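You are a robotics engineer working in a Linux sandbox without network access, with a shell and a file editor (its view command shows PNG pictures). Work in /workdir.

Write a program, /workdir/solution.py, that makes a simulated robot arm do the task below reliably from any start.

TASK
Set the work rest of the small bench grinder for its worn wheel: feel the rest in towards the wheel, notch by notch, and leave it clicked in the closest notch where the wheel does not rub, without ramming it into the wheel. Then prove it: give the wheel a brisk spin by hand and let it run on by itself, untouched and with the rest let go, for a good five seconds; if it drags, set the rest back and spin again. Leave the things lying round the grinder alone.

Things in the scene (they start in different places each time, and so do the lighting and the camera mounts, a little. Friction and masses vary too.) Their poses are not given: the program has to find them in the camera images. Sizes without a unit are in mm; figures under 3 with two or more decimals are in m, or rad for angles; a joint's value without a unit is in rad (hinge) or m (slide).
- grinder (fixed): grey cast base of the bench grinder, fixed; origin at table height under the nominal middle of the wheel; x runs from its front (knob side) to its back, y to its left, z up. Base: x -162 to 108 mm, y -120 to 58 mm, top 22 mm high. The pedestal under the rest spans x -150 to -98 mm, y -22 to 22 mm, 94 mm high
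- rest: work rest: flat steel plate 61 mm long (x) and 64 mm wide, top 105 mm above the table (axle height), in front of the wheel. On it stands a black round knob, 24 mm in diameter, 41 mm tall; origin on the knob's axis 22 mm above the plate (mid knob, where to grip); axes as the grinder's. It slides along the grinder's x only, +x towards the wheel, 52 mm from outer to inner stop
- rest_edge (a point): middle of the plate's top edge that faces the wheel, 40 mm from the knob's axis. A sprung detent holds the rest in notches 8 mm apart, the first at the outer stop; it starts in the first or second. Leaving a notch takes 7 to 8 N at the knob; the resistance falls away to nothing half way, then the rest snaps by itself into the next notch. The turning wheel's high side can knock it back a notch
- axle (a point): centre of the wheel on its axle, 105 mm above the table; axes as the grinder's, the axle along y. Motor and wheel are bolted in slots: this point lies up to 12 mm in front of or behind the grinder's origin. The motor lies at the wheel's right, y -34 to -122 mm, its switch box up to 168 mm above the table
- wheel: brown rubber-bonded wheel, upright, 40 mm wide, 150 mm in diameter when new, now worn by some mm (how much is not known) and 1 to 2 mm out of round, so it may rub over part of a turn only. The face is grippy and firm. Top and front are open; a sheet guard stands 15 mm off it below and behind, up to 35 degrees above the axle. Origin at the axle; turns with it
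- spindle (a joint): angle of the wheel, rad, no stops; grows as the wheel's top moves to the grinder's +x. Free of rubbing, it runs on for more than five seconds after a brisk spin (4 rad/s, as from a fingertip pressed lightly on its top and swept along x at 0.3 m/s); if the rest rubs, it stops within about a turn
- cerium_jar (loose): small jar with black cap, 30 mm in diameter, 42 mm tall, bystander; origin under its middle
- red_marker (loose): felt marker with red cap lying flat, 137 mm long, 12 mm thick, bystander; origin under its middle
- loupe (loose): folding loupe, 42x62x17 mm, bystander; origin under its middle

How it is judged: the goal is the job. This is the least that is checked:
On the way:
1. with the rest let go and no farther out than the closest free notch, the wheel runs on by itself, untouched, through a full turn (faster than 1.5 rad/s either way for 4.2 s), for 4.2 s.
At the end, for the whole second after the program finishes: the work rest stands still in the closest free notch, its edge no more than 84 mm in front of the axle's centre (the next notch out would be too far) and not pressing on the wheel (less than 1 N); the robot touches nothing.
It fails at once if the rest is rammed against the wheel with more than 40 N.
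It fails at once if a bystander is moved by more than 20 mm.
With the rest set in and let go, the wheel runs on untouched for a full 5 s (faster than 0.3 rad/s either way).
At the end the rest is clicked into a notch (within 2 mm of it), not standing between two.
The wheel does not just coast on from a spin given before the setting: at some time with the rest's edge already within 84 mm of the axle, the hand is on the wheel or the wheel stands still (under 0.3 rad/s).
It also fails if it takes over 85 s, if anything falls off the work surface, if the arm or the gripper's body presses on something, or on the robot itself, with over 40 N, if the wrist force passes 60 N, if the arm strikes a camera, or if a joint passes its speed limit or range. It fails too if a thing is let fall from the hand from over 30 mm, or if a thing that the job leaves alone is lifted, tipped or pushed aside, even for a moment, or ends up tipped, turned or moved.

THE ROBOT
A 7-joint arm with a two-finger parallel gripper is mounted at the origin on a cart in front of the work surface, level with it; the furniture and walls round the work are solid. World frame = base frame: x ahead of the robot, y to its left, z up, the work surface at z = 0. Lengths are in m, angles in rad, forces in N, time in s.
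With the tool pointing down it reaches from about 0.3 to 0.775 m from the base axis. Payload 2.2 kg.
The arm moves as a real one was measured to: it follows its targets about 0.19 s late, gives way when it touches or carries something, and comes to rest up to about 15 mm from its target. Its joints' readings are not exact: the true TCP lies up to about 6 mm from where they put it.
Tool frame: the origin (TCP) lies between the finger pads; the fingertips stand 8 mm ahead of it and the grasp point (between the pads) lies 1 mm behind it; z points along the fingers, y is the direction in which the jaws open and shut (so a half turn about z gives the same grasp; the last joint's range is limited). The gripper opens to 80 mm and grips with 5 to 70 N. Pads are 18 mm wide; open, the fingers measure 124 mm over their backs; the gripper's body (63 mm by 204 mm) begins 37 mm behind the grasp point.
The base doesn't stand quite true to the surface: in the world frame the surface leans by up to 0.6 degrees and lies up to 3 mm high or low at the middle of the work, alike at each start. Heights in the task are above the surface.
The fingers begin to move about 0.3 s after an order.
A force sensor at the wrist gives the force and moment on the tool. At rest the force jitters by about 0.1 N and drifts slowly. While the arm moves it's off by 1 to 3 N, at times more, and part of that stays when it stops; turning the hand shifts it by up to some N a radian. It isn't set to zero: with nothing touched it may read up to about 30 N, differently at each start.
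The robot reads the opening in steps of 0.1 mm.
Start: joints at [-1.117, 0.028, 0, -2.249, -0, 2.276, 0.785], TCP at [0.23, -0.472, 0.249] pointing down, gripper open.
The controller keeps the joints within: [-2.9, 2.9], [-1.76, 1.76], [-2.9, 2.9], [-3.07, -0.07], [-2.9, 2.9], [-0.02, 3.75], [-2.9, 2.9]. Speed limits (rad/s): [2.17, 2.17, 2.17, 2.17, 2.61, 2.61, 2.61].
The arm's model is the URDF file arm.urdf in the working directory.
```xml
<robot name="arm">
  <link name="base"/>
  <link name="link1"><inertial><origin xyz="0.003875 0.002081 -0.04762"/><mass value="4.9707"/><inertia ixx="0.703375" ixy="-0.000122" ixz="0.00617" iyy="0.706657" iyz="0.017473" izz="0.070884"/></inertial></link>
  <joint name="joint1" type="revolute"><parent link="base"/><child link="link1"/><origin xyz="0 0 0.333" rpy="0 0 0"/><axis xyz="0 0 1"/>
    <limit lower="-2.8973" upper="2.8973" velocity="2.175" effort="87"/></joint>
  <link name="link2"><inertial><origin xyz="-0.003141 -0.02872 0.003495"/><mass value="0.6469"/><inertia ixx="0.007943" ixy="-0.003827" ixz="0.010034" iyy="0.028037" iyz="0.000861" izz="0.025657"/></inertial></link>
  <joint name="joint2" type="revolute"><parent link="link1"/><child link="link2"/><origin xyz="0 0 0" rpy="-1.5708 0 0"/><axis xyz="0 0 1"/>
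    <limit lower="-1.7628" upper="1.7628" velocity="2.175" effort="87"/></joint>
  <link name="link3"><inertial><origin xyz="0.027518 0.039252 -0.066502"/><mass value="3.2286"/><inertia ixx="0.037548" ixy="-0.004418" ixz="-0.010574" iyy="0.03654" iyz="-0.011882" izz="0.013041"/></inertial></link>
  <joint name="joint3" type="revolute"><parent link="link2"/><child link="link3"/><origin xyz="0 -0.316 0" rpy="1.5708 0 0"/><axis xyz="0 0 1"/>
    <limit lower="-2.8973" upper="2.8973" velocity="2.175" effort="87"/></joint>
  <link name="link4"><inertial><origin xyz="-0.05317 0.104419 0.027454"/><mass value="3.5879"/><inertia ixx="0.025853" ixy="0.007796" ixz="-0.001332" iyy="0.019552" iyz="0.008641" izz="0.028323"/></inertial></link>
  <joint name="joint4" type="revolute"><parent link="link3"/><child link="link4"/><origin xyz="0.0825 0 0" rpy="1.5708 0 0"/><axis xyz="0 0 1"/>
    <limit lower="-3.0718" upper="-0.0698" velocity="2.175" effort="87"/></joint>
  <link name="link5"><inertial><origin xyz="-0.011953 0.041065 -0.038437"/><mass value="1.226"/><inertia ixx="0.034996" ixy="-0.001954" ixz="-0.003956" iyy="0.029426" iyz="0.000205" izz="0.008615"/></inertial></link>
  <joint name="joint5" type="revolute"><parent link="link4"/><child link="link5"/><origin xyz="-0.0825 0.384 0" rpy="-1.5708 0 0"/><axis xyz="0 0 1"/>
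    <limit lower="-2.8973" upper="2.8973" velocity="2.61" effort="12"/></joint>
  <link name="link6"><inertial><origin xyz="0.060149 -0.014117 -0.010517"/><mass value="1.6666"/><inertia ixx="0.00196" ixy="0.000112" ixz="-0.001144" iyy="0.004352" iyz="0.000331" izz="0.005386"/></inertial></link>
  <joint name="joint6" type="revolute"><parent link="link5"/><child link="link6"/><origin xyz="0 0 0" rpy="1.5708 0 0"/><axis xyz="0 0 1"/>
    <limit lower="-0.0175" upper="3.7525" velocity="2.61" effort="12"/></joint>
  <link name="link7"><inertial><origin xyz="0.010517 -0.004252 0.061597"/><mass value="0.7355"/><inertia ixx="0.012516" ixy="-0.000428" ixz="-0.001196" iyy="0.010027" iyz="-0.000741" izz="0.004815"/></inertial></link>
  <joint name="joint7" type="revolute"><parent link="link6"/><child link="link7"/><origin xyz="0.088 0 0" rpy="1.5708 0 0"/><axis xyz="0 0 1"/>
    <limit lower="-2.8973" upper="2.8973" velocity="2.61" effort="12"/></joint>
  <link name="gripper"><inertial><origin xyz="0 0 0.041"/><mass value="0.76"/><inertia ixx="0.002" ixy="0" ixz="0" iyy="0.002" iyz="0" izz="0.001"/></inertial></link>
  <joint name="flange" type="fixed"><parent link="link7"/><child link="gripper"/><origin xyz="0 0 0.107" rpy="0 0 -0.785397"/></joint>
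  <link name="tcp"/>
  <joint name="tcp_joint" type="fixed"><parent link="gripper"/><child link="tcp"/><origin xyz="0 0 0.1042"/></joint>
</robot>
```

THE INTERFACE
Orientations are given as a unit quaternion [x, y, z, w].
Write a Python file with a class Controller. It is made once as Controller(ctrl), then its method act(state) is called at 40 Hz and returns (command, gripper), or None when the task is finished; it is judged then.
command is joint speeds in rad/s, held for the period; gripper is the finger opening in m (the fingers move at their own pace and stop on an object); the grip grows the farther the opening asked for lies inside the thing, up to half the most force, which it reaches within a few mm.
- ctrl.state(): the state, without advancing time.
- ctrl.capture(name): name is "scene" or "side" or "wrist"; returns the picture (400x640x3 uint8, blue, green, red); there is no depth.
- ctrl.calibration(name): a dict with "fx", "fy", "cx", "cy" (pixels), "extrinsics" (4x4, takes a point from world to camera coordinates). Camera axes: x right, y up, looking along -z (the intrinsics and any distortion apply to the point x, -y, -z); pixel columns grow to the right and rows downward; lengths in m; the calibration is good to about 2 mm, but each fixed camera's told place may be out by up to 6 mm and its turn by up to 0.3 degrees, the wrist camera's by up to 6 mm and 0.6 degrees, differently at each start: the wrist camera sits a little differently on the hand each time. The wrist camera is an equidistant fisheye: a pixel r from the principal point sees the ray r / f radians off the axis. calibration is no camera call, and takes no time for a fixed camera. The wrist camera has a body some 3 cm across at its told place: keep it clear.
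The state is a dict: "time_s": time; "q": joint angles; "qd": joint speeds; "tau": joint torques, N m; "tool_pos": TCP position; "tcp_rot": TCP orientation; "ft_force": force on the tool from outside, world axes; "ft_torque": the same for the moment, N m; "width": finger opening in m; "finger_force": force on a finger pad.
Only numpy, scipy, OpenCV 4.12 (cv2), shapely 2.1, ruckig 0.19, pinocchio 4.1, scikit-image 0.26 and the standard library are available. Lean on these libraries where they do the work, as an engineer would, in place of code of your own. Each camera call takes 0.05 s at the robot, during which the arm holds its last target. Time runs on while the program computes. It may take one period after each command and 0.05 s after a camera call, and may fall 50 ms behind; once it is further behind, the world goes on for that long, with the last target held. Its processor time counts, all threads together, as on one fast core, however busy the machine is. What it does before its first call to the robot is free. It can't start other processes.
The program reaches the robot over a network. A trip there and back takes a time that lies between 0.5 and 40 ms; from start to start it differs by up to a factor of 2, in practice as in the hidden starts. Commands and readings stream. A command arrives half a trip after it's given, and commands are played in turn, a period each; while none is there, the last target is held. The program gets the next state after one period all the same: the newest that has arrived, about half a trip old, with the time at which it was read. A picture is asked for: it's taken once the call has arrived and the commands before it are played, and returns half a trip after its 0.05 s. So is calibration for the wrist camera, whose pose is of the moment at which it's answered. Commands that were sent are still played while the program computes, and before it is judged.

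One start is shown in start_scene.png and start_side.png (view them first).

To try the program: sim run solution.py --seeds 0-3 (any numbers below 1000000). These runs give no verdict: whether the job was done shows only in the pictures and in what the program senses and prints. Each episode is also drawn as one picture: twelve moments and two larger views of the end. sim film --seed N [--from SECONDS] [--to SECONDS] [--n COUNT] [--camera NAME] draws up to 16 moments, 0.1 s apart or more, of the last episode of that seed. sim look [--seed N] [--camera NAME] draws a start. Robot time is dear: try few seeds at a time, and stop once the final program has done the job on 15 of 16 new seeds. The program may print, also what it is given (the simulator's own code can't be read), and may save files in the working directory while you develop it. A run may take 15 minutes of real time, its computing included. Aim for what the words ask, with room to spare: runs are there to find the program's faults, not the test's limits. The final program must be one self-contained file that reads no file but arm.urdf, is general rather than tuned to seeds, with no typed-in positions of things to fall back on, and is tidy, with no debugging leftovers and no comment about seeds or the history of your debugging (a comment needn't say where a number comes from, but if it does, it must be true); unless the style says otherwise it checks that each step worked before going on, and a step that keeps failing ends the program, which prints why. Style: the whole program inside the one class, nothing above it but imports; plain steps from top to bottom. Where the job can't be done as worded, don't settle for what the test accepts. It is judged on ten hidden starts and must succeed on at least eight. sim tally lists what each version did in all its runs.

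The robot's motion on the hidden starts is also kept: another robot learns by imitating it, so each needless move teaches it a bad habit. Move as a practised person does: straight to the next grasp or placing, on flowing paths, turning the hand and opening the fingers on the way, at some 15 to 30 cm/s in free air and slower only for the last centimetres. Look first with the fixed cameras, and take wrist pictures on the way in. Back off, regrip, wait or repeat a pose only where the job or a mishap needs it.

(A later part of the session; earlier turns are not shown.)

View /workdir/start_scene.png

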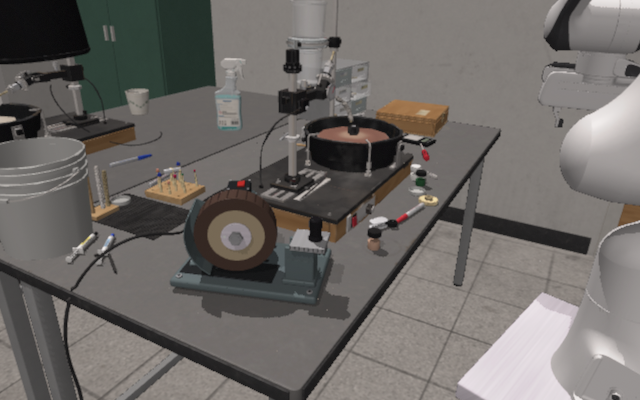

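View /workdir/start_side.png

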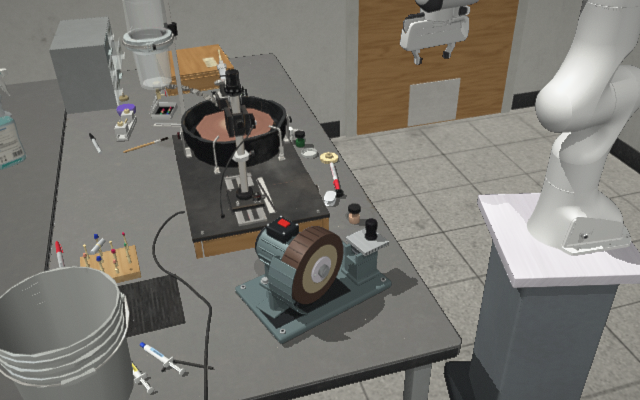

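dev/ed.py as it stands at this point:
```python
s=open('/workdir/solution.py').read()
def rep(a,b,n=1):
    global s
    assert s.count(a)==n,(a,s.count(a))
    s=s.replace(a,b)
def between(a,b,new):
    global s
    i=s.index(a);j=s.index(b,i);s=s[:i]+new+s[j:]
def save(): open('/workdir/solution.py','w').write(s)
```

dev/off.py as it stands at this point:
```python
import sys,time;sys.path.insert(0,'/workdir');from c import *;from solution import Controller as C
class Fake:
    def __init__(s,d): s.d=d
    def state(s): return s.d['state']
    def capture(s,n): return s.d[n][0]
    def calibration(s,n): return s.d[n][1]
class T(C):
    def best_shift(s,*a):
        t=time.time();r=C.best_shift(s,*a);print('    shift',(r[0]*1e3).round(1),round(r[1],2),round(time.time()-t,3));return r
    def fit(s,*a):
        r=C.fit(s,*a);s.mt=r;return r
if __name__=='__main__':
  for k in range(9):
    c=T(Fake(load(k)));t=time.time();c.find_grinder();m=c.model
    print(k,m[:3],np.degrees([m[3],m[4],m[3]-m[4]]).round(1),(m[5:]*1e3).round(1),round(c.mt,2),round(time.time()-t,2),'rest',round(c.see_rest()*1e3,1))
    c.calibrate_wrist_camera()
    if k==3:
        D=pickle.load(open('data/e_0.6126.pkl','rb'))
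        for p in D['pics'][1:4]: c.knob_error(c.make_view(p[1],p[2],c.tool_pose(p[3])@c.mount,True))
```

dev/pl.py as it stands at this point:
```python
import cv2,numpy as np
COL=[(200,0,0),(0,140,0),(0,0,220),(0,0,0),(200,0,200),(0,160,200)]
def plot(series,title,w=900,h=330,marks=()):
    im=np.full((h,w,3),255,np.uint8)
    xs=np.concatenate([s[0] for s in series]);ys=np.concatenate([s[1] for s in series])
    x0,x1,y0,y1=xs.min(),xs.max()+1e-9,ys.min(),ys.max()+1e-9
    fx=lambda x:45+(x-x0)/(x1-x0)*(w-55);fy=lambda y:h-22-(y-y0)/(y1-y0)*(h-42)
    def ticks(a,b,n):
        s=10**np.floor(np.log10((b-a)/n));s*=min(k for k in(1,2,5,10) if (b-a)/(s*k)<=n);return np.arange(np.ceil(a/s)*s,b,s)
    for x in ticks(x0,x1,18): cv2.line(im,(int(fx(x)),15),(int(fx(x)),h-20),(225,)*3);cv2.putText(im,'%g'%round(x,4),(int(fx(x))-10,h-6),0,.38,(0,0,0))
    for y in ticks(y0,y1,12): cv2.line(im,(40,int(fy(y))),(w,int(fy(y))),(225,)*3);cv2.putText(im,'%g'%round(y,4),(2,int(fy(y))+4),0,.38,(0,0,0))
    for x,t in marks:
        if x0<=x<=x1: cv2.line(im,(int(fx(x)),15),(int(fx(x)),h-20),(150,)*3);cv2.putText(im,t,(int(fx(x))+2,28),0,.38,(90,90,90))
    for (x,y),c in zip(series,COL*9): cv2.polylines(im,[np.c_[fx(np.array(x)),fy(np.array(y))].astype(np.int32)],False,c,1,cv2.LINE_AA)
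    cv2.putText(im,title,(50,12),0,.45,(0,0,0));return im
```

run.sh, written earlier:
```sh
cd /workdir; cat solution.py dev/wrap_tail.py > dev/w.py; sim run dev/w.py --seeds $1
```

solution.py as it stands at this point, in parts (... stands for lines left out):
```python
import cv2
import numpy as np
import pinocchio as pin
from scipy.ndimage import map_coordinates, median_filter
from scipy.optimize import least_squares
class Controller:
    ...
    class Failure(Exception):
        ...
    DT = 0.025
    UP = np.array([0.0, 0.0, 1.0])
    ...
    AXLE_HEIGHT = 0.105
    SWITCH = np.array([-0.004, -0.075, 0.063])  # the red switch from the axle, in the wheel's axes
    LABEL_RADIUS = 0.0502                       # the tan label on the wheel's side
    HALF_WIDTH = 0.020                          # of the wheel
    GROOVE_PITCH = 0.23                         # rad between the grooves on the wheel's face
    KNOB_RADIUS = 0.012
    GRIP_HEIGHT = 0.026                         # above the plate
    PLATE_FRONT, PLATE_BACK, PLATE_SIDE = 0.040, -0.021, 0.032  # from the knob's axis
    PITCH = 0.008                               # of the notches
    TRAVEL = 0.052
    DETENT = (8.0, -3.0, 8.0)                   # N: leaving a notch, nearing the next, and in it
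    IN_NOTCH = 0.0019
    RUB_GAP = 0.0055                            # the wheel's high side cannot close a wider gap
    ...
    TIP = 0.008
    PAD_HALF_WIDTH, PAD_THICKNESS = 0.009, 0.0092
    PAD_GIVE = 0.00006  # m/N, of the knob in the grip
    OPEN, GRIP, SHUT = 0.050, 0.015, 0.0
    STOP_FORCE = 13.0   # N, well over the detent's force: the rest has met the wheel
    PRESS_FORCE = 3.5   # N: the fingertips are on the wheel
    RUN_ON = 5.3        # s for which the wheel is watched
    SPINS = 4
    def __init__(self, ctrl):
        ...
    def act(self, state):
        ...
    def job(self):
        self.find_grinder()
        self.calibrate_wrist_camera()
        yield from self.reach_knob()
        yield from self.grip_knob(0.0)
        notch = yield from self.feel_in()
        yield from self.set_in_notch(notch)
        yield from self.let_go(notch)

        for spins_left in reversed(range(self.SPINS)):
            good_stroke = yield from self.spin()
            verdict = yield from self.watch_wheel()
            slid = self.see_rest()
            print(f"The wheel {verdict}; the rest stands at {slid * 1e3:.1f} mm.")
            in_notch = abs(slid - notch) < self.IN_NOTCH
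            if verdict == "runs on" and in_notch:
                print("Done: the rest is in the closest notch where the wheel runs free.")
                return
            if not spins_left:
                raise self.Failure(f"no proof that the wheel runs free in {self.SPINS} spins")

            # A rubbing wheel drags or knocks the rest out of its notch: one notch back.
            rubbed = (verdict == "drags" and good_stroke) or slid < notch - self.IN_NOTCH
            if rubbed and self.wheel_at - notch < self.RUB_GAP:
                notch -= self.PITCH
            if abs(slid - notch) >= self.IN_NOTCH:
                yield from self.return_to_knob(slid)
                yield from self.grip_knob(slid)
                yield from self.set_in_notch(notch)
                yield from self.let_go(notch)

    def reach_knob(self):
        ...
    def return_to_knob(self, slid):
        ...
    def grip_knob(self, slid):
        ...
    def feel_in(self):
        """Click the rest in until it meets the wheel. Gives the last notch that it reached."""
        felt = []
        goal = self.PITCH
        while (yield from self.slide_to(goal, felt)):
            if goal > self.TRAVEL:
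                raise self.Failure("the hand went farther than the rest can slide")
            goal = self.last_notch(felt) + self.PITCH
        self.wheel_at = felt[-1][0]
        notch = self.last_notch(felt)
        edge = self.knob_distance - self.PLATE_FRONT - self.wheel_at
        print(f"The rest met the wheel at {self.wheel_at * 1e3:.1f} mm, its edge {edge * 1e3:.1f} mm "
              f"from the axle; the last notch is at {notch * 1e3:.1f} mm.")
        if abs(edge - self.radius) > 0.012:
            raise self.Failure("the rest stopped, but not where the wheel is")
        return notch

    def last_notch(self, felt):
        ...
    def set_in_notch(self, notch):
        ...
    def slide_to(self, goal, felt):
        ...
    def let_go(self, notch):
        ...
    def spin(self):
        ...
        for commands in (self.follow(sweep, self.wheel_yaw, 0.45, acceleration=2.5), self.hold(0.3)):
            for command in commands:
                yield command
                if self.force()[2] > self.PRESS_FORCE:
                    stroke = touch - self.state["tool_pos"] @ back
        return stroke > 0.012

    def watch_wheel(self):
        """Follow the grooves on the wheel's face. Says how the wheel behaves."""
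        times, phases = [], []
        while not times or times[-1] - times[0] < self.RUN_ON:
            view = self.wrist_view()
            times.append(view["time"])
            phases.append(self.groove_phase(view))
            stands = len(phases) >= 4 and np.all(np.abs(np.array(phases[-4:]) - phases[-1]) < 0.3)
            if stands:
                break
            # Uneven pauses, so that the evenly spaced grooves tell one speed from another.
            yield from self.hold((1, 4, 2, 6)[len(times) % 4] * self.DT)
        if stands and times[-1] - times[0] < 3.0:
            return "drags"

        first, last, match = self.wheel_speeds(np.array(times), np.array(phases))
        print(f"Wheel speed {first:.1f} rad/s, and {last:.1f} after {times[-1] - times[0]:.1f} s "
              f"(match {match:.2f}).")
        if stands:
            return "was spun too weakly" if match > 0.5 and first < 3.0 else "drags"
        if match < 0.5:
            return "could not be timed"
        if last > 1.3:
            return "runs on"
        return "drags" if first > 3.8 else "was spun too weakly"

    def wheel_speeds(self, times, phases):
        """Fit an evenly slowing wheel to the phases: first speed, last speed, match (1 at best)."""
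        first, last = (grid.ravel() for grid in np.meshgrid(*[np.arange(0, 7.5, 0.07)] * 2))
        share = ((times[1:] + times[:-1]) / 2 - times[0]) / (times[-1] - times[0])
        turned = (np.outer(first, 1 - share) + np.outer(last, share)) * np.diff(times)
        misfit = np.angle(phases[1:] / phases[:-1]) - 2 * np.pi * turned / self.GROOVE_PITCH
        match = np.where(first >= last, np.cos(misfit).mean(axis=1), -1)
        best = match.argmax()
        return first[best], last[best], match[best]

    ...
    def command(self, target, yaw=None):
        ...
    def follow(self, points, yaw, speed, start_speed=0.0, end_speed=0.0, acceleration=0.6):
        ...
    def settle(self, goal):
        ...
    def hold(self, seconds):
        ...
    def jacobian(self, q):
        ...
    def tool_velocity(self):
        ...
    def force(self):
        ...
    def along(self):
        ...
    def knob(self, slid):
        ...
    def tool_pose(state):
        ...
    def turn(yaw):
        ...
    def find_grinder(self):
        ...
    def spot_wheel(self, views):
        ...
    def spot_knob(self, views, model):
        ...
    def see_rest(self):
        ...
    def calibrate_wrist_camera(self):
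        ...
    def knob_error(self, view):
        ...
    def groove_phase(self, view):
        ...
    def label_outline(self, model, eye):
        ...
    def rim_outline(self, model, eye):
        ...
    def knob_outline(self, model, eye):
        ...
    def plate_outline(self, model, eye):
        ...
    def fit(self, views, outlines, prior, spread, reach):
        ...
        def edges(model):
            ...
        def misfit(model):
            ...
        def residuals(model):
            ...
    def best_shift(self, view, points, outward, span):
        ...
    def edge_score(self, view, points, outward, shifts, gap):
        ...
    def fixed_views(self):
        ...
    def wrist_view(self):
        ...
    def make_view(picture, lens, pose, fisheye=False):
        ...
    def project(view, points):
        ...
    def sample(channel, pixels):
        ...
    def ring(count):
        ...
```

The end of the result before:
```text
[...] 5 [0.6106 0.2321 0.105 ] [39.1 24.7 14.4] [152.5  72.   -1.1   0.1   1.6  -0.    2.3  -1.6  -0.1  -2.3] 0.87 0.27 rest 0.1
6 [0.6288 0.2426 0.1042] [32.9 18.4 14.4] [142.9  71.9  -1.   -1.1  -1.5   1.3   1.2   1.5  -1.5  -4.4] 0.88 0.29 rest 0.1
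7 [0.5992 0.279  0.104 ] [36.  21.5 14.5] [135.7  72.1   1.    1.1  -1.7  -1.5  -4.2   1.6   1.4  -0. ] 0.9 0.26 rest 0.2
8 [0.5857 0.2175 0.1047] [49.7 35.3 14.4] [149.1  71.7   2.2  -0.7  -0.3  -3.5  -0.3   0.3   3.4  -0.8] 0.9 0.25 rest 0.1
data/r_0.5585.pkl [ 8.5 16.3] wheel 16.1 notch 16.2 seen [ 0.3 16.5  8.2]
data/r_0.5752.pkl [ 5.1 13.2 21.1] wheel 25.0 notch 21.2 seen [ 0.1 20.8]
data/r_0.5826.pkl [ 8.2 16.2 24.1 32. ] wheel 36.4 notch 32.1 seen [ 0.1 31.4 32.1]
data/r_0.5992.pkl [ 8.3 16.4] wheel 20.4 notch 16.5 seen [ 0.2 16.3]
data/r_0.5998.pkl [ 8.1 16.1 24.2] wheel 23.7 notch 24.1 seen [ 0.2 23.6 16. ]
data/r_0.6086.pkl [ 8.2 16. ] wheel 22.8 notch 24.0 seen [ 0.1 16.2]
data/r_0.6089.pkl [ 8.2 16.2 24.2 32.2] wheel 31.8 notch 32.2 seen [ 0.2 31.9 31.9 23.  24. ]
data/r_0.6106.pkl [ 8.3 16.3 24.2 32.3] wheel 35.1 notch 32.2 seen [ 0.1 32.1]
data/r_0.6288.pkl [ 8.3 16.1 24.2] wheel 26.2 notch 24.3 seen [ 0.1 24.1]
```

```bash
cd /workdir; cat > dev/x.py <<'E'
from ed import *
rep('''        notch = self.last_notch(felt)
''','''        notch = self.last_notch(felt)
        # A notch that only just touches is left for the spin to decide.
        if notch > self.wheel_at + 0.0008:
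            notch -= self.PITCH
''')
save()
E
python dev/x.py; sim run solution.py --seeds 102-103 | grep -v drawn;  sim run solution.py --seeds 106
```

```text
seed 102: ran (20.8 s, 0.18 s of it while the program computed)
  peaks (forces smoothed over 0.04 s; joint_speed as a share of its limit): {'wrist_N': 17.42, 'joint_speed': 0.55}
  printed:
    The rest met the wheel at 24.9 mm, its edge 76.8 mm from the axle; the last notch is at 21.2 mm.
    Wheel speed 4.5 rad/s, and 2.7 after 5.4 s (match 0.88).
    The wheel runs on; the rest stands at 20.8 mm.
    Done: the rest is in the closest notch where the wheel runs free.
seed 103: ran (22.51 s, 0.12 s of it while the program computed)
  peaks (forces smoothed over 0.04 s; joint_speed as a share of its limit): {'wrist_N': 18.12, 'joint_speed': 0.49}
  printed:
    The rest met the wheel at 34.9 mm, its edge 74.3 mm from the axle; the last notch is at 32.4 mm.
    Wheel speed 4.6 rad/s, and 1.8 after 5.3 s (match 0.79).
    The wheel runs on; the rest stands at 32.2 mm.
    Done: the rest is in the closest notch where the wheel runs free.
2 run
seed 106: ran (23.32 s, 0.22 s of it while the program computed)
  peaks (forces smoothed over 0.04 s; joint_speed as a share of its limit): {'wrist_N': 17.94, 'joint_speed': 0.56}
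  printed:
    The rest met the wheel at 40.8 mm, its edge 75.4 mm from the axle; the last notch is at 36.1 mm.
    Wheel speed 4.7 rad/s, and 2.9 after 5.3 s (match 0.88).
    The wheel runs on; the rest stands at 36.4 mm.
    Done: the rest is in the closest notch where the wheel runs free.
seed 106 drawn, picture: /workdir/pics/film_36_106.png
1 run
```

```bash
cd /workdir; sh dev/run.sh 103 | grep -v drawn; cat > dev/a11.py <<'E'
import sys;from off import *;from pl import plot
ims=[]
for f in sys.argv[1:]:
    D=pickle.load(open(f,'rb'));c=C.__new__(C);c.__dict__.update(D)
    tl=[l['time_s'] for l in c.log if l['tag'].startswith('spin')][-1]
    W=[p for p in c.pics if p[0]=='wrist' and p[2]['time_s']>tl];ts=np.array([p[2]['time_s'] for p in W]);ts-=ts[0]
    z=np.array([c.groove_phase(c.make_view(p[1],c.wrist,c.tool_pose(p[2])@c.mount,True)) for p in W])
    a,b,m=c.wheel_speeds(ts,z);tm=(ts[1:]+ts[:-1])/2;w=a+(b-a)*tm/ts[-1];dt=np.diff(ts)
    r=np.angle(z[1:]/z[:-1]*np.exp(-2j*np.pi*w*dt/.23))*.23/2/np.pi;th=np.r_[0,np.cumsum(w*dt+r)]
    res=th-np.polyval(np.polyfit(ts,th,2),ts)
    ims.append(np.hstack([plot([((ts[2:]+ts[:-2])/2,(th[2:]-th[:-2])/(ts[2:]-ts[:-2])),(tm,w)],f),plot([(th/2/np.pi,res)],'angle residual vs turns')]));print(f,a,b,m,res.std())
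cv2.imwrite('dev/o.png',np.vstack(ims))
E
python dev/a11.py data/r_0.5857.pkl data/r_0.5585.pkl data/r_0.6106.pkl
```

View /workdir/dev/o.png

View /workdir/pics/film_36_106.png

```text
seed 103: ran (21.69 s, 0.26 s of it while the program computed)
  peaks (forces smoothed over 0.04 s; joint_speed as a share of its limit): {'wrist_N': 18.58, 'joint_speed': 0.49}
  printed:
    knob error [ 5.6 -8.1 -2.1]
    The rest met the wheel at 34.8 mm, its edge 74.3 mm from the axle; the last notch is at 32.4 mm.
    good stroke True
    Wheel speed 4.7 rad/s, and 2.0 after 5.3 s (match 0.79).
    The wheel runs on; the rest stands at 32.2 mm.
    Done: the rest is in the closest notch where the wheel runs free.
    /workdir/data/r_0.5857.pkl [586. 218. 105.] [49.7 35.3] [149.1  71.7   2.2  -0.7]
1 run
data/r_0.5857.pkl 4.69 1.9600000000000002 0.7906836082036817 0.04200149543286026
data/r_0.5585.pkl 4.83 2.9400000000000004 0.9451691591906717 0.018458603701727246
data/r_0.6106.pkl 4.48 2.5900000000000003 0.7591651622520671 0.02393898885803054
```

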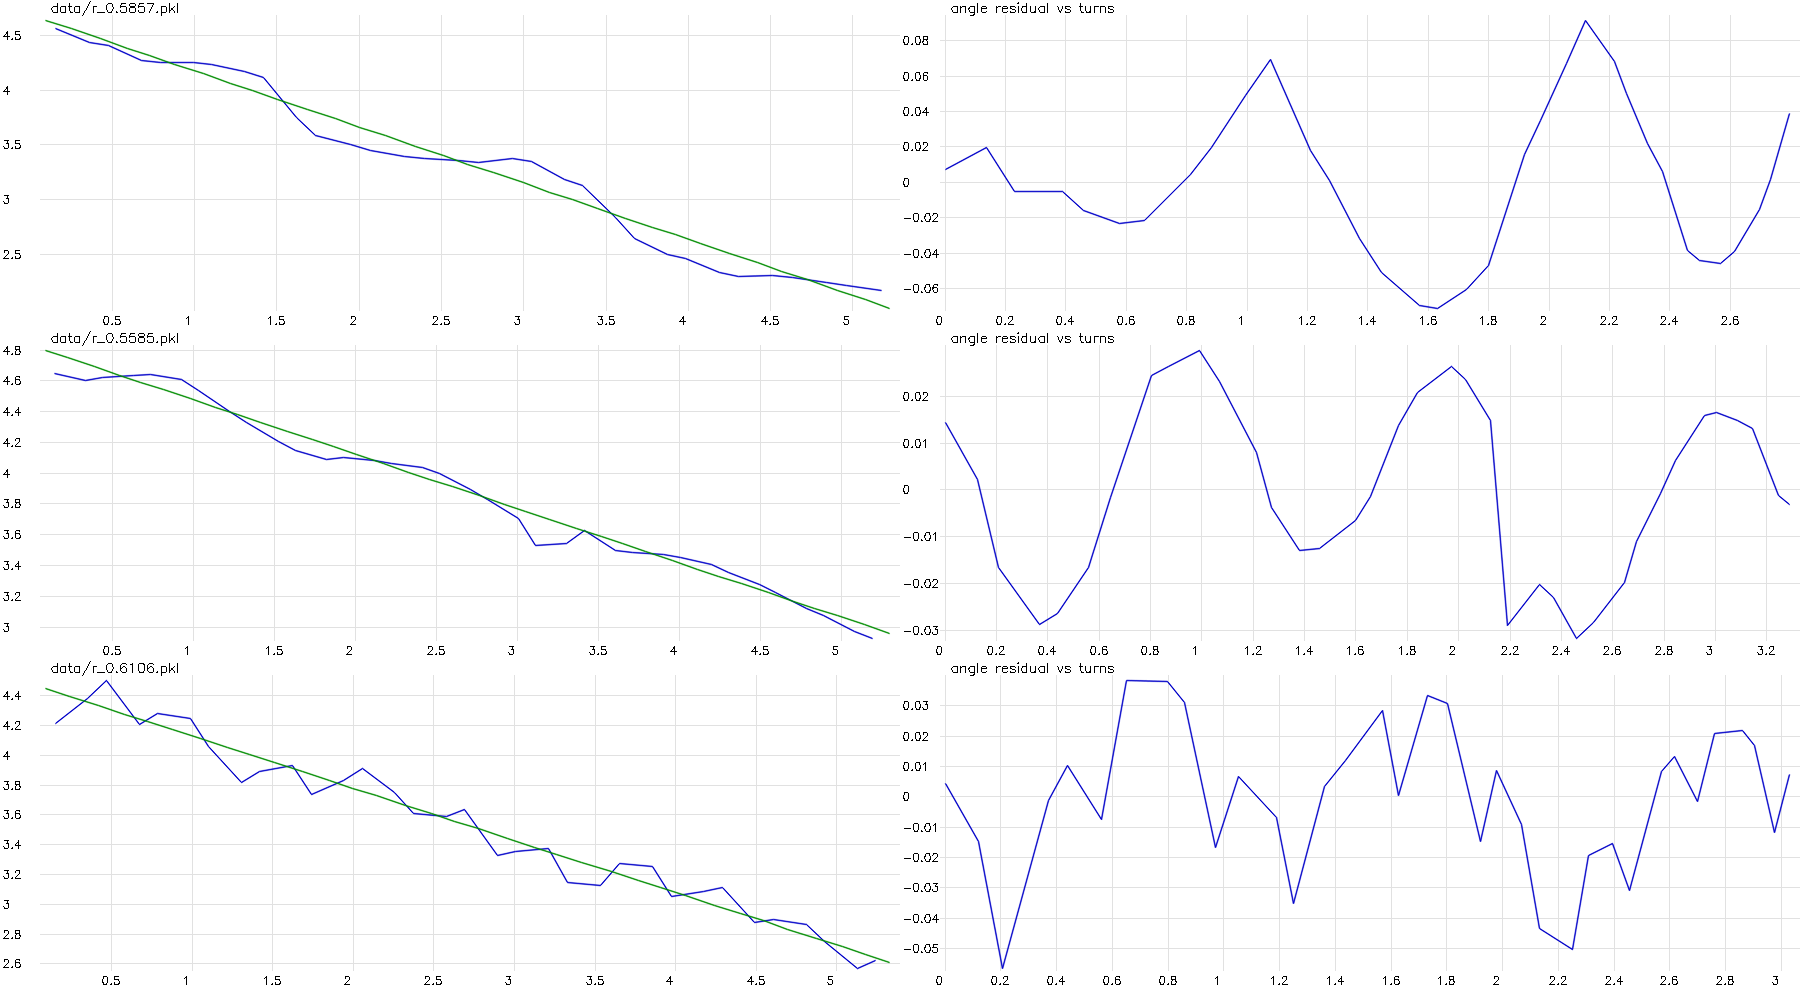

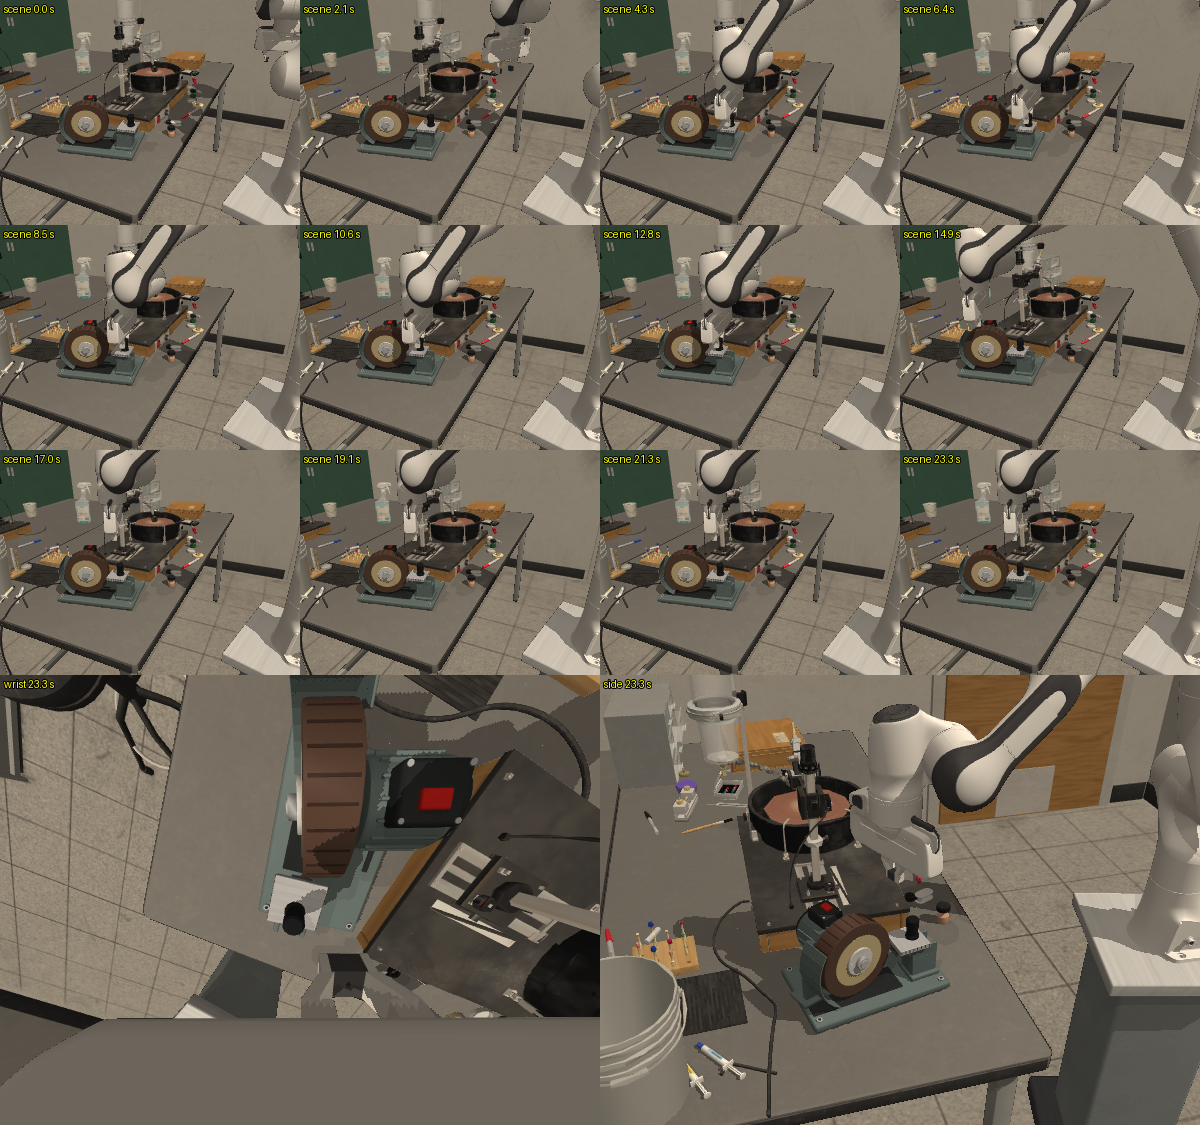

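```bash
cd /workdir; cat > dev/x.py <<'E'
from ed import *
rep('''            good_stroke = yield from self.spin()
            verdict = yield from self.watch_wheel()''','''            may_rub = self.wheel_at - notch < self.RUB_GAP
            good_stroke = yield from self.spin()
            verdict = yield from self.watch_wheel(may_rub)''')
rep("if rubbed and self.wheel_at - notch < self.RUB_GAP:","if rubbed and may_rub:")
rep("def watch_wheel(self):","def watch_wheel(self, may_rub):")
between('''        if stands:
            return "was''',"    def wheel_speeds",'''        # A free wheel slows evenly and keeps over half its speed; even a graze takes more.
        if may_rub and (match < 0.5 or (first > 3.0 and last < 0.5 * first)):
            return "drags"
        if match < 0.5:
            return "could not be timed"
        return "runs on" if last > 1.3 and not stands else "was spun too weakly"

''')
save()
E
python dev/x.py; sim run solution.py --seeds 103 | grep -v drawn; sim run solution.py --seeds 200-207 | grep -v drawn
```

```text
seed 103: ran (34.92 s, 0.12 s of it while the program computed)
  peaks (forces smoothed over 0.04 s; joint_speed as a share of its limit): {'wrist_N': 18.12, 'joint_speed': 0.49}
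  printed:
    The rest met the wheel at 34.9 mm, its edge 74.3 mm from the axle; the last notch is at 32.4 mm.
    Wheel speed 4.6 rad/s, and 1.8 after 5.3 s (match 0.79).
    The wheel drags; the rest stands at 32.2 mm.
    Wheel speed 4.7 rad/s, and 2.8 after 5.3 s (match 0.92).
    The wheel runs on; the rest stands at 24.3 mm.
    Done: the rest is in the closest notch where the wheel runs free.
1 run
seed 200: ran (22.44 s, 0.11 s of it while the program computed)
  peaks (forces smoothed over 0.04 s; joint_speed as a share of its limit): {'wrist_N': 17.49, 'joint_speed': 0.6}
  printed:
    The rest met the wheel at 35.5 mm, its edge 74.9 mm from the axle; the last notch is at 32.1 mm.
    Wheel speed 4.3 rad/s, and 2.6 after 5.4 s (match 0.78).
    The wheel runs on; the rest stands at 32.1 mm.
    Done: the rest is in the closest notch where the wheel runs free.
seed 201: ran (22.33 s, 0.13 s of it while the program computed)
  peaks (forces smoothed over 0.04 s; joint_speed as a share of its limit): {'wrist_N': 17.05, 'joint_speed': 0.58}
  printed:
    The rest met the wheel at 30.7 mm, its edge 74.4 mm from the axle; the last notch is at 24.3 mm.
    Wheel speed 4.6 rad/s, and 2.7 after 5.4 s (match 0.93).
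    The wheel runs on; the rest stands at 24.3 mm.
    Done: the rest is in the closest notch where the wheel runs free.
seed 202: ran (21.75 s, 0.15 s of it while the program computed)
  peaks (forces smoothed over 0.04 s; joint_speed as a share of its limit): {'wrist_N': 17.87, 'joint_speed': 0.51}
  printed:
    The rest met the wheel at 28.6 mm, its edge 75.3 mm from the axle; the last notch is at 23.9 mm.
    Wheel speed 4.8 rad/s, and 2.8 after 5.4 s (match 0.78).
    The wheel runs on; the rest stands at 24.0 mm.
    Done: the rest is in the closest notch where the wheel runs free.
seed 203: ran (20.38 s, 0.15 s of it while the program computed)
  peaks (forces smoothed over 0.04 s; joint_speed as a share of its limit): {'wrist_N': 17.22, 'joint_speed': 0.57}
  printed:
    The rest met the wheel at 19.9 mm, its edge 76.4 mm from the axle; the last notch is at 16.2 mm.
    Wheel speed 4.4 rad/s, and 2.7 after 5.4 s (match 0.77).
    The wheel runs on; the rest stands at 16.0 mm.
    Done: the rest is in the closest notch where the wheel runs free.
seed 204: ran (19.85 s, 0.15 s of it while the program computed)
  peaks (forces smoothed over 0.04 s; joint_speed as a share of its limit): {'wrist_N': 17.94, 'joint_speed': 0.58}
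  printed:
    The rest met the wheel at 14.4 mm, its edge 74.2 mm from the axle; the last notch is at 8.2 mm.
    Wheel speed 4.8 rad/s, and 2.9 after 5.4 s (match 0.69).
    The wheel runs on; the rest stands at 8.2 mm.
    Done: the rest is in the closest notch where the wheel runs free.
seed 205: ran (20.98 s, 0.14 s of it while the program computed)
  peaks (forces smoothed over 0.04 s; joint_speed as a share of its limit): {'wrist_N': 17.9, 'joint_speed': 0.58}
  printed:
    The rest met the wheel at 24.9 mm, its edge 77.3 mm from the axle; the last notch is at 19.4 mm.
    Wheel speed 4.7 rad/s, and 2.8 after 5.3 s (match 0.89).
    The wheel runs on; the rest stands at 19.7 mm.
    Done: the rest is in the closest notch where the wheel runs free.
seed 206: ran (22.04 s, 0.13 s of it while the program computed)
  peaks (forces smoothed over 0.04 s; joint_speed as a share of its limit): {'wrist_N': 17.89, 'joint_speed': 0.59}
  printed:
    The rest met the wheel at 33.8 mm, its edge 76.8 mm from the axle; the last notch is at 32.3 mm.
    Wheel speed 4.6 rad/s, and 2.9 after 5.4 s (match 0.77).
    The wheel runs on; the rest stands at 32.2 mm.
    Done: the rest is in the closest notch where the wheel runs free.
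seed 207: ran (29.42 s, 0.12 s of it while the program computed)
  peaks (forces smoothed over 0.04 s; joint_speed as a share of its limit): {'wrist_N': 18.47, 'joint_speed': 0.54}
  printed:
    The rest met the wheel at 33.7 mm, its edge 74.8 mm from the axle; the last notch is at 32.3 mm.
    The wheel drags; the rest stands at 32.1 mm.
    Wheel speed 4.6 rad/s, and 2.7 after 5.4 s (match 0.91).
    The wheel runs on; the rest stands at 24.3 mm.
    Done: the rest is in the closest notch where the wheel runs free.
8 run
```

```bash
cd /workdir; sed -n 1,275p solution.py; awk 'length>110' solution.py | wc -l; wc -l solution.py
```

```bash
cd /workdir; sim run solution.py --seeds 208-215
```

```text
import cv2
import numpy as np
import pinocchio as pin
from scipy.ndimage import map_coordinates, median_filter
from scipy.optimize import least_squares


class Controller:
    """Sets a bench grinder's work rest by feel and proves the setting with a spin.

    Places of the rest (slid, notch) are measured towards the wheel from where it starts.
    """

    class Failure(Exception):
        """A step did not work; the message says why."""

    DT = 0.025
    UP = np.array([0.0, 0.0, 1.0])

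    # The grinder, in m. Its axle is level with the rest's plate.
    AXLE_HEIGHT = 0.105
    SWITCH = np.array([-0.004, -0.075, 0.063])  # the red switch from the axle, in the wheel's axes
    LABEL_RADIUS = 0.0502                       # the tan label on the wheel's side
    HALF_WIDTH = 0.020                          # of the wheel
    GROOVE_PITCH = 0.23                         # rad between the grooves on the wheel's face
    KNOB_RADIUS = 0.012
    GRIP_HEIGHT = 0.026                         # above the plate
    PLATE_FRONT, PLATE_BACK, PLATE_SIDE = 0.040, -0.021, 0.032  # from the knob's axis
    PITCH = 0.008                               # of the notches
    TRAVEL = 0.052
    DETENT = (8.0, -3.0, 8.0)                   # N: leaving a notch, nearing the next, and in it
    IN_NOTCH = 0.0019
    RUB_GAP = 0.0055                            # the wheel's high side cannot close a wider gap

    # The hand, in m.
    TIP = 0.008
    PAD_HALF_WIDTH, PAD_THICKNESS = 0.009, 0.0092
    PAD_GIVE = 0.00006  # m/N, of the knob in the grip
    OPEN, GRIP, SHUT = 0.050, 0.015, 0.0

    STOP_FORCE = 13.0   # N, well over the detent's force: the rest has met the wheel
    PRESS_FORCE = 3.5   # N: the fingertips are on the wheel
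    RUN_ON = 5.3        # s for which the wheel is watched
    SPINS = 4

    def __init__(self, ctrl):
        self.ctrl = ctrl
        self.arm = pin.buildModelFromUrdf("arm.urdf")
        self.arm_data = self.arm.createData()
        self.tcp = self.arm.getFrameId("tcp")
        self.state = ctrl.state()
        pose = self.tool_pose(self.state)
        self.joint_target = np.array(self.state["q"], float)
        self.target = pose[:3, 3].copy()
        self.yaw = np.arctan2(pose[1, 0], pose[0, 0])
        self.opening = self.OPEN
        self.steps = self.job()

    def act(self, state):
        self.state = state
        try:
            return next(self.steps, None)
        except self.Failure as why:
            print(f"Stopped: {why}")
            return None

    # ------------------------------------------------------------------ the job

    def job(self):
        self.find_grinder()
        self.calibrate_wrist_camera()
        yield from self.reach_knob()
        yield from self.grip_knob(0.0)
        notch = yield from self.feel_in()
        yield from self.set_in_notch(notch)
        yield from self.let_go(notch)

        for spins_left in reversed(range(self.SPINS)):
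            may_rub = self.wheel_at - notch < self.RUB_GAP
            good_stroke = yield from self.spin()
            verdict = yield from self.watch_wheel(may_rub)
            slid = self.see_rest()
            print(f"The wheel {verdict}; the rest stands at {slid * 1e3:.1f} mm.")
            in_notch = abs(slid - notch) < self.IN_NOTCH
            if verdict == "runs on" and in_notch:
                print("Done: the rest is in the closest notch where the wheel runs free.")
                return
            if not spins_left:
                raise self.Failure(f"no proof that the wheel runs free in {self.SPINS} spins")

            # A rubbing wheel drags or knocks the rest out of its notch: one notch back.
            rubbed = (verdict == "drags" and good_stroke) or slid < notch - self.IN_NOTCH
            if rubbed and may_rub:
                notch -= self.PITCH
            if abs(slid - notch) >= self.IN_NOTCH:
                yield from self.return_to_knob(slid)
                yield from self.grip_knob(slid)
                yield from self.set_in_notch(notch)
                yield from self.let_go(notch)

    def reach_knob(self):
        """Swing over to the knob, take a wrist picture on the way down, and go round it."""
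        above = self.knob(0.0) + 0.075 * self.UP
        bend = above + 0.07 * self.UP
        yield from self.follow([(self.target + bend) / 2, bend, above], self.slide_yaw, 0.30,
                               end_speed=0.08)
        self.axle[:2] += self.knob_error(self.wrist_view())[:2]
        knob = self.knob(0.0)
        yield from self.follow([self.target - 0.02 * self.UP, knob + 0.05 * self.UP, knob],
                               self.slide_yaw, 0.12, start_speed=0.08)
        yield from self.settle(knob)

    def return_to_knob(self, slid):
        knob = self.knob(slid)
        self.opening = self.OPEN
        yield from self.follow([knob + 0.07 * self.UP, knob + 0.05 * self.UP, knob],
                               self.slide_yaw, 0.12)
        yield from self.settle(knob)

    def grip_knob(self, slid):
        """Close on the knob, slowly at the last, so that the arm can centre itself on it."""
        self.force_zero = np.array(self.state["ft_force"])
        for _ in range(80):
            pace = 0.2 if self.opening > 0.036 else 0.035
            self.opening = max(self.GRIP, self.opening - pace * self.DT)
            yield self.command(self.target)
            if self.state["finger_force"] > 20:
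                break
        yield from self.hold(0.1)
        if self.state["finger_force"] < 20 or abs(self.state["width"] - 0.023) > 0.004:
            raise self.Failure(f"no grip on the knob (opening {self.state['width'] * 1e3:.1f} mm)")
        # The hand's place, and its target's when it is not pushing, with the rest at its start.
        self.hand_zero = self.along() - slid
        self.target_zero = self.hand_zero + (self.target - self.state["tool_pos"]) @ self.slide

    def feel_in(self):
        """Click the rest in until it meets the wheel. Gives the last notch that it reached."""
        felt = []
        goal = self.PITCH
        while (yield from self.slide_to(goal, felt)):
            if goal > self.TRAVEL:
                raise self.Failure("the hand went farther than the rest can slide")
            goal = self.last_notch(felt) + self.PITCH
        self.wheel_at = felt[-1][0]
        notch = self.last_notch(felt)
        # A notch that only just touches is left for the spin to decide.
        if notch > self.wheel_at + 0.0008:
            notch -= self.PITCH
        edge = self.knob_distance - self.PLATE_FRONT - self.wheel_at
        print(f"The rest met the wheel at {self.wheel_at * 1e3:.1f} mm, its edge {edge * 1e3:.1f} mm "
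              f"from the axle; the last notch is at {notch * 1e3:.1f} mm.")
        if abs(edge - self.radius) > 0.012:
            raise self.Failure("the rest stopped, but not where the wheel is")
        return notch

    def last_notch(self, felt):
        """The last notch reached, or all but reached, from the resistance felt along the way.

        The rest need not have started in a notch, so the detent's sawtooth is fitted to it.
        """
        slid, resistance = np.array(felt).T
        places = np.arange(0.0002, max(slid[-1] - 0.0003, 0.0004), 0.0001)
        resistance = np.interp(places, np.maximum.accumulate(slid), resistance)
        notches = slid[-1] + 0.0013 - np.arange(0, self.PITCH, 0.0001)
        past = (places - notches[:, None]) % self.PITCH
        sawtooth = np.interp(past, [0, self.PITCH - 0.0006, self.PITCH], self.DETENT)
        return notches[np.abs(sawtooth - resistance).sum(axis=1).argmin()]

    def set_in_notch(self, notch):
        """Draw the rest back to the notch, unless it is there already."""
        if abs(self.along() - self.hand_zero - notch) > 0.0014:
            if not (yield from self.slide_to(notch, [])):
                raise self.Failure("the rest would not go into its notch")

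    def slide_to(self, goal, felt):
        """Slide the gripped rest to a notch nearby, noting places and resistances in felt.

        False if something stops it first. The arm is soft: its target leads until the detent
        gives and then falls back, so that the arm does not spring on through the next notch.
        """
        start = self.along() - self.hand_zero
        way = np.sign(goal - start)
        for _ in range(200):
            slid, force = self.along() - self.hand_zero, self.force()
            resistance = -way * force @ self.slide
            speed = way * self.tool_velocity() @ self.slide
            felt.append((slid, resistance))
            if way * (goal - slid) < 0.0007:
                return True
            if resistance > self.STOP_FORCE and speed < 0.004:
                return False
            if speed > 0.008 and way * (slid - start) > 0.001:
                lead = way * (self.target @ self.slide - self.target_zero - goal)
                rate = np.clip((0.003 - lead) / self.DT, -0.10, 0.025)
            else:
                rate = np.interp(resistance, [-3, 0, 6], [0.06, 0.035, 0.018])
            sideways = force - (force @ self.slide) * self.slide
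            give = 0.0015 * np.clip(sideways, -8, 8)
            yield self.command(self.target + (way * rate * self.slide + give) * self.DT)
        raise self.Failure("the rest neither moved nor resisted")

    def let_go(self, notch):
        """Take the load off the knob while the fingers open."""
        for tick in range(60):
            if tick == 4:
                self.opening = self.OPEN
            lead = self.target @ self.slide - self.target_zero - notch
            yield self.command(self.target - np.clip(lead / 0.1, -0.08, 0.08) * self.DT * self.slide)
            if self.state["width"] > 0.028:
                return
        raise self.Failure("the fingers did not open")

    def spin(self):
        """Lay the shut fingertips on the wheel behind its top and sweep them to the front.

        True if they stayed on the wheel for a good stroke.
        """
        back = self.turn(self.wheel_yaw)[:, 0]
        top = self.axle + (self.radius + self.TIP) * self.UP
        hover = top + 0.020 * back + 0.012 * self.UP
        rise = self.target + max(0.0, top[2] + 0.030 - self.target[2]) * self.UP
        for command in self.follow([rise, hover + 0.035 * self.UP, hover], self.wheel_yaw, 0.22,
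                                   end_speed=0.025, acceleration=0.45):
            if self.state["tool_pos"][2] > self.axle[2] + self.GRIP_HEIGHT + 0.004:
                self.opening = self.SHUT
            yield command

        pressed = 0
        while pressed < 3:
            if self.target[2] < top[2] - 0.025:
                raise self.Failure("the fingertips did not find the wheel")
            yield self.command(self.target - 0.025 * self.DT * self.UP)
            pressed = pressed + 1 if self.force()[2] > self.PRESS_FORCE else 0

        touch, stroke = self.state["tool_pos"] @ back, 0.0
        sweep = [self.target - ahead * back + up * self.UP
                 for ahead, up in ((0.055, -0.014), (0.100, -0.022), (0.125, 0.055))]
        for commands in (self.follow(sweep, self.wheel_yaw, 0.45, acceleration=2.5), self.hold(0.3)):
            for command in commands:
                yield command
                if self.force()[2] > self.PRESS_FORCE:
                    stroke = touch - self.state["tool_pos"] @ back
        return stroke > 0.012

    def watch_wheel(self, may_rub):
        """Follow the grooves on the wheel's face. Says how the wheel behaves."""
        times, phases = [], []
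        while not times or times[-1] - times[0] < self.RUN_ON:
            view = self.wrist_view()
            times.append(view["time"])
            phases.append(self.groove_phase(view))
            stands = len(phases) >= 4 and np.all(np.abs(np.array(phases[-4:]) - phases[-1]) < 0.3)
            if stands:
                break
            # Uneven pauses, so that the evenly spaced grooves tell one speed from another.
            yield from self.hold((1, 4, 2, 6)[len(times) % 4] * self.DT)
        if stands and times[-1] - times[0] < 3.0:
            return "drags"

        first, last, match = self.wheel_speeds(np.array(times), np.array(phases))
        print(f"Wheel speed {first:.1f} rad/s, and {last:.1f} after {times[-1] - times[0]:.1f} s "
              f"(match {match:.2f}).")
        # A free wheel slows evenly and keeps over half its speed; even a graze takes more.
        if may_rub and (match < 0.5 or (first > 3.0 and last < 0.5 * first)):
            return "drags"
        if match < 0.5:
            return "could not be timed"
        return "runs on" if last > 1.3 and not stands else "was spun too weakly"

    def wheel_speeds(self, times, phases):
        """Fit an evenly slowing wheel to the phases: first speed, last speed, match (1 at best)."""
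        first, last = (grid.ravel() for grid in np.meshgrid(*[np.arange(0, 7.5, 0.07)] * 2))
        share = ((times[1:] + times[:-1]) / 2 - times[0]) / (times[-1] - times[0])
        turned = (np.outer(first, 1 - share) + np.outer(last, share)) * np.diff(times)
        misfit = np.angle(phases[1:] / phases[:-1]) - 2 * np.pi * turned / self.GROOVE_PITCH
0
612 solution.py
```

```text
seed 208: ran (23.72 s, 0.17 s of it while the program computed)
  peaks (forces smoothed over 0.04 s; joint_speed as a share of its limit): {'wrist_N': 16.4, 'joint_speed': 0.6}
  printed:
    The rest met the wheel at 44.1 mm, its edge 74.8 mm from the axle; the last notch is at 40.1 mm.
    Wheel speed 4.6 rad/s, and 2.8 after 5.4 s (match 0.84).
    The wheel runs on; the rest stands at 40.2 mm.
    Done: the rest is in the closest notch where the wheel runs free.
seed 209: ran (21.16 s, 0.3 s of it while the program computed)
  peaks (forces smoothed over 0.04 s; joint_speed as a share of its limit): {'wrist_N': 18.34, 'joint_speed': 0.56}
  printed:
    The rest met the wheel at 23.2 mm, its edge 76.8 mm from the axle; the last notch is at 16.1 mm.
    Wheel speed 4.8 rad/s, and 2.9 after 5.4 s (match 0.77).
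    The wheel runs on; the rest stands at 16.0 mm.
    Done: the rest is in the closest notch where the wheel runs free.
seed 210: ran (19.78 s, 0.22 s of it while the program computed)
  peaks (forces smoothed over 0.04 s; joint_speed as a share of its limit): {'wrist_N': 18.06, 'joint_speed': 0.55}
  printed:
    The rest met the wheel at 13.7 mm, its edge 75.5 mm from the axle; the last notch is at 8.2 mm.
    Wheel speed 4.5 rad/s, and 2.8 after 5.3 s (match 0.85).
    The wheel runs on; the rest stands at 8.6 mm.
    Done: the rest is in the closest notch where the wheel runs free.
seed 211: ran (22.64 s, 0.14 s of it while the program computed)
  peaks (forces smoothed over 0.04 s; joint_speed as a share of its limit): {'wrist_N': 19.03, 'joint_speed': 0.52}
  printed:
    The rest met the wheel at 29.3 mm, its edge 75.5 mm from the axle; the last notch is at 24.4 mm.
    Wheel speed 5.0 rad/s, and 3.2 after 5.4 s (match 0.85).
    The wheel runs on; the rest stands at 24.2 mm.
    Done: the rest is in the closest notch where the wheel runs free.
seed 212: ran (27.93 s, 0.13 s of it while the program computed)
  peaks (forces smoothed over 0.04 s; joint_speed as a share of its limit): {'wrist_N': 17.72, 'joint_speed': 0.5}
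  printed:
    The rest met the wheel at 24.2 mm, its edge 77.0 mm from the axle; the last notch is at 24.3 mm.
    The wheel drags; the rest stands at 24.2 mm.
    Wheel speed 4.7 rad/s, and 2.9 after 5.4 s (match 0.81).
    The wheel runs on; the rest stands at 16.1 mm.
    Done: the rest is in the closest notch where the wheel runs free.
seed 213: ran (20.62 s, 0.24 s of it while the program computed)
  peaks (forces smoothed over 0.04 s; joint_speed as a share of its limit): {'wrist_N': 17.47, 'joint_speed': 0.58}
  printed:
    The rest met the wheel at 28.8 mm, its edge 77.2 mm from the axle; the last notch is at 24.3 mm.
    Wheel speed 4.6 rad/s, and 2.7 after 5.3 s (match 0.97).
    The wheel runs on; the rest stands at 24.2 mm.
    Done: the rest is in the closest notch where the wheel runs free.
seed 214: ran (27.65 s, 0.14 s of it while the program computed)
  peaks (forces smoothed over 0.04 s; joint_speed as a share of its limit): {'wrist_N': 18.5, 'joint_speed': 0.48}
  printed:
    The rest met the wheel at 23.6 mm, its edge 76.1 mm from the axle; the last notch is at 24.2 mm.
    The wheel drags; the rest stands at 24.2 mm.
    Wheel speed 4.8 rad/s, and 2.9 after 5.3 s (match 0.79).
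    The wheel runs on; the rest stands at 15.8 mm.
    Done: the rest is in the closest notch where the wheel runs free.
seed 215: ran (33.84 s, 0.14 s of it while the program computed)
  peaks (forces smoothed over 0.04 s; joint_speed as a share of its limit): {'wrist_N': 17.77, 'joint_speed': 0.49}
  printed:
    The rest met the wheel at 26.0 mm, its edge 75.3 mm from the axle; the last notch is at 24.3 mm.
    Wheel speed 4.3 rad/s, and 1.4 after 5.4 s (match 0.69).
    The wheel drags; the rest stands at 23.8 mm.
    Wheel speed 4.6 rad/s, and 2.7 after 5.4 s (match 0.84).
    The wheel runs on; the rest stands at 16.1 mm.
    Done: the rest is in the closest notch where the wheel runs free.
seed 208 drawn, picture: /workdir/pics/film_54_208.png
seed 209 drawn, picture: /workdir/pics/film_54_209.png
seed 210 drawn, picture: /workdir/pics/film_54_210.png
seed 211 drawn, picture: /workdir/pics/film_54_211.png
seed 212 drawn, picture: /workdir/pics/film_54_212.png
seed 213 drawn, picture: /workdir/pics/film_54_213.png
seed 214 drawn, picture: /workdir/pics/film_54_214.png
seed 215 drawn, picture: /workdir/pics/film_54_215.png
8 run
```

View /workdir/pics/film_54_215.png

```bash
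cd /workdir; sim tally | tail -30; rm -rf data __pycache__ dev
```

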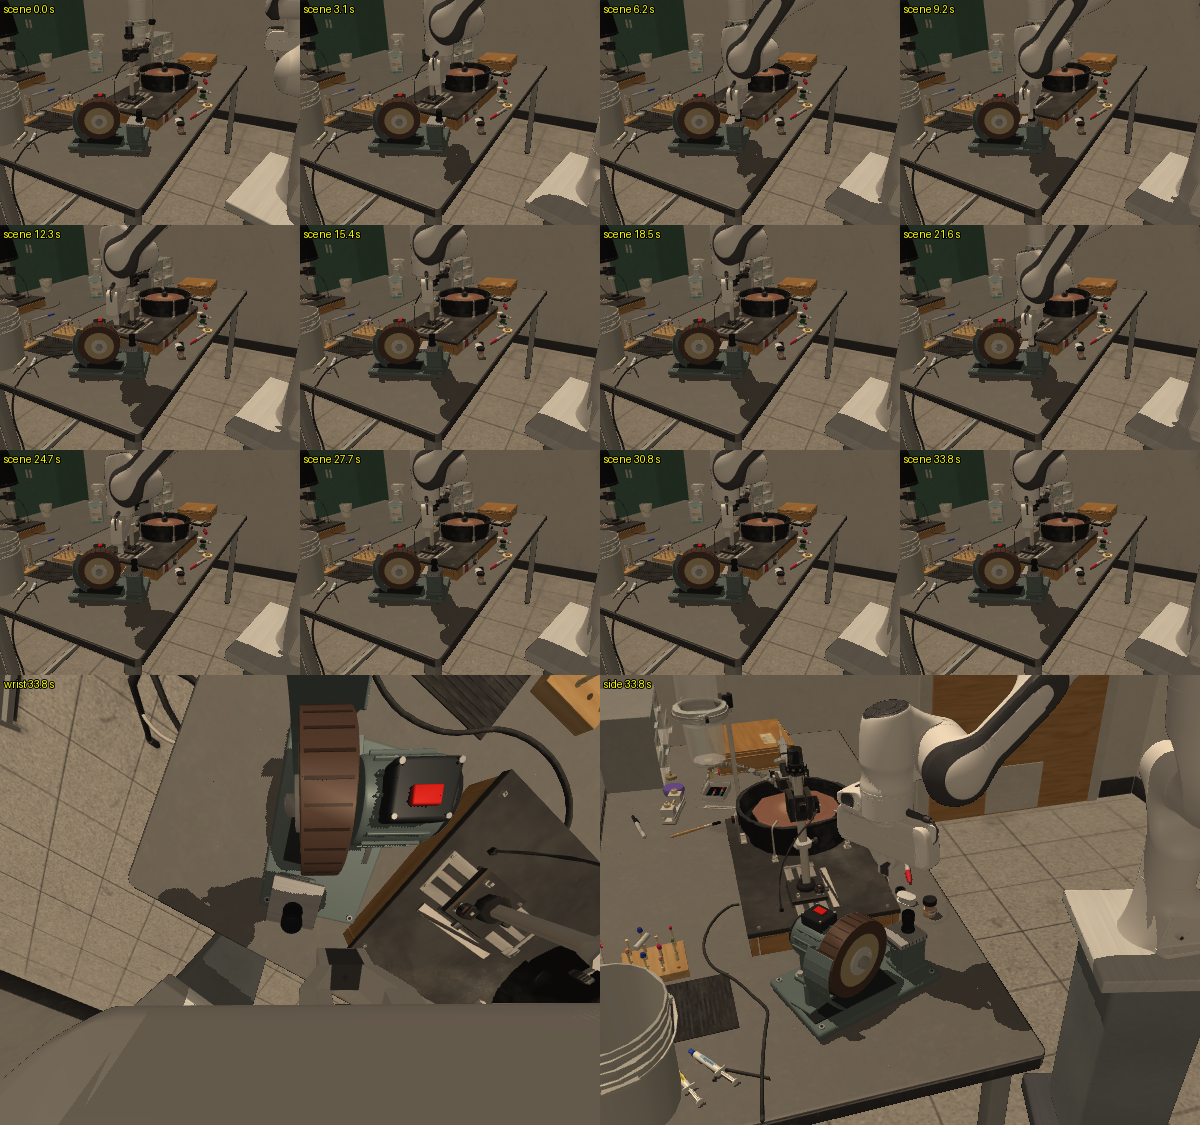

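```text
version 1, dev/grab.py: 8 runs, on seeds 0-7; peak wrist force 0 N, highest fall 0 mm, largest shift of a thing to be left alone 0 mm
version 2, dev/e1.py: 1 runs, on seeds 0; peak wrist force 18 N, highest fall 0 mm, largest shift of a thing to be left alone 0 mm
version 3, dev/w.py: 1 runs, on seeds 2; peak wrist force 14 N, highest fall 0 mm, largest shift of a thing to be left alone 0 mm
version 4, dev/w.py: 4 runs, on seeds 0-3; peak wrist force 16 N, highest fall 0 mm, largest shift of a thing to be left alone 0 mm
version 5, dev/w.py: 5 runs, on seeds 1,4-7; peak wrist force 15 N, highest fall 0 mm, largest shift of a thing to be left alone 0 mm
version 6, dev/w.py: 4 runs, on seeds 3-6; peak wrist force 18 N, highest fall 0 mm, largest shift of a thing to be left alone 0 mm
version 7, solution.py: 8 runs, on seeds 100-107; peak wrist force 18 N, highest fall 0 mm, largest shift of a thing to be left alone 0 mm
version 8, dev/w.py: 1 runs, on seeds 102; peak wrist force 17 N, highest fall 0 mm, largest shift of a thing to be left alone 0 mm
version 9, dev/grab.py: 1 runs, on seeds 103; peak wrist force 0 N, highest fall 0 mm, largest shift of a thing to be left alone 0 mm
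version 10, solution.py: 3 runs, on seeds 102-103,106; peak wrist force 18 N, highest fall 0 mm, largest shift of a thing to be left alone 0 mm
version 11, dev/w.py: 1 runs, on seeds 103; peak wrist force 19 N, highest fall 0 mm, largest shift of a thing to be left alone 0 mm
version 12, solution.py as it stands: 17 runs, on seeds 103,200-215; peak wrist force 19 N, highest fall 0 mm, largest shift of a thing to be left alone 0 mm
```

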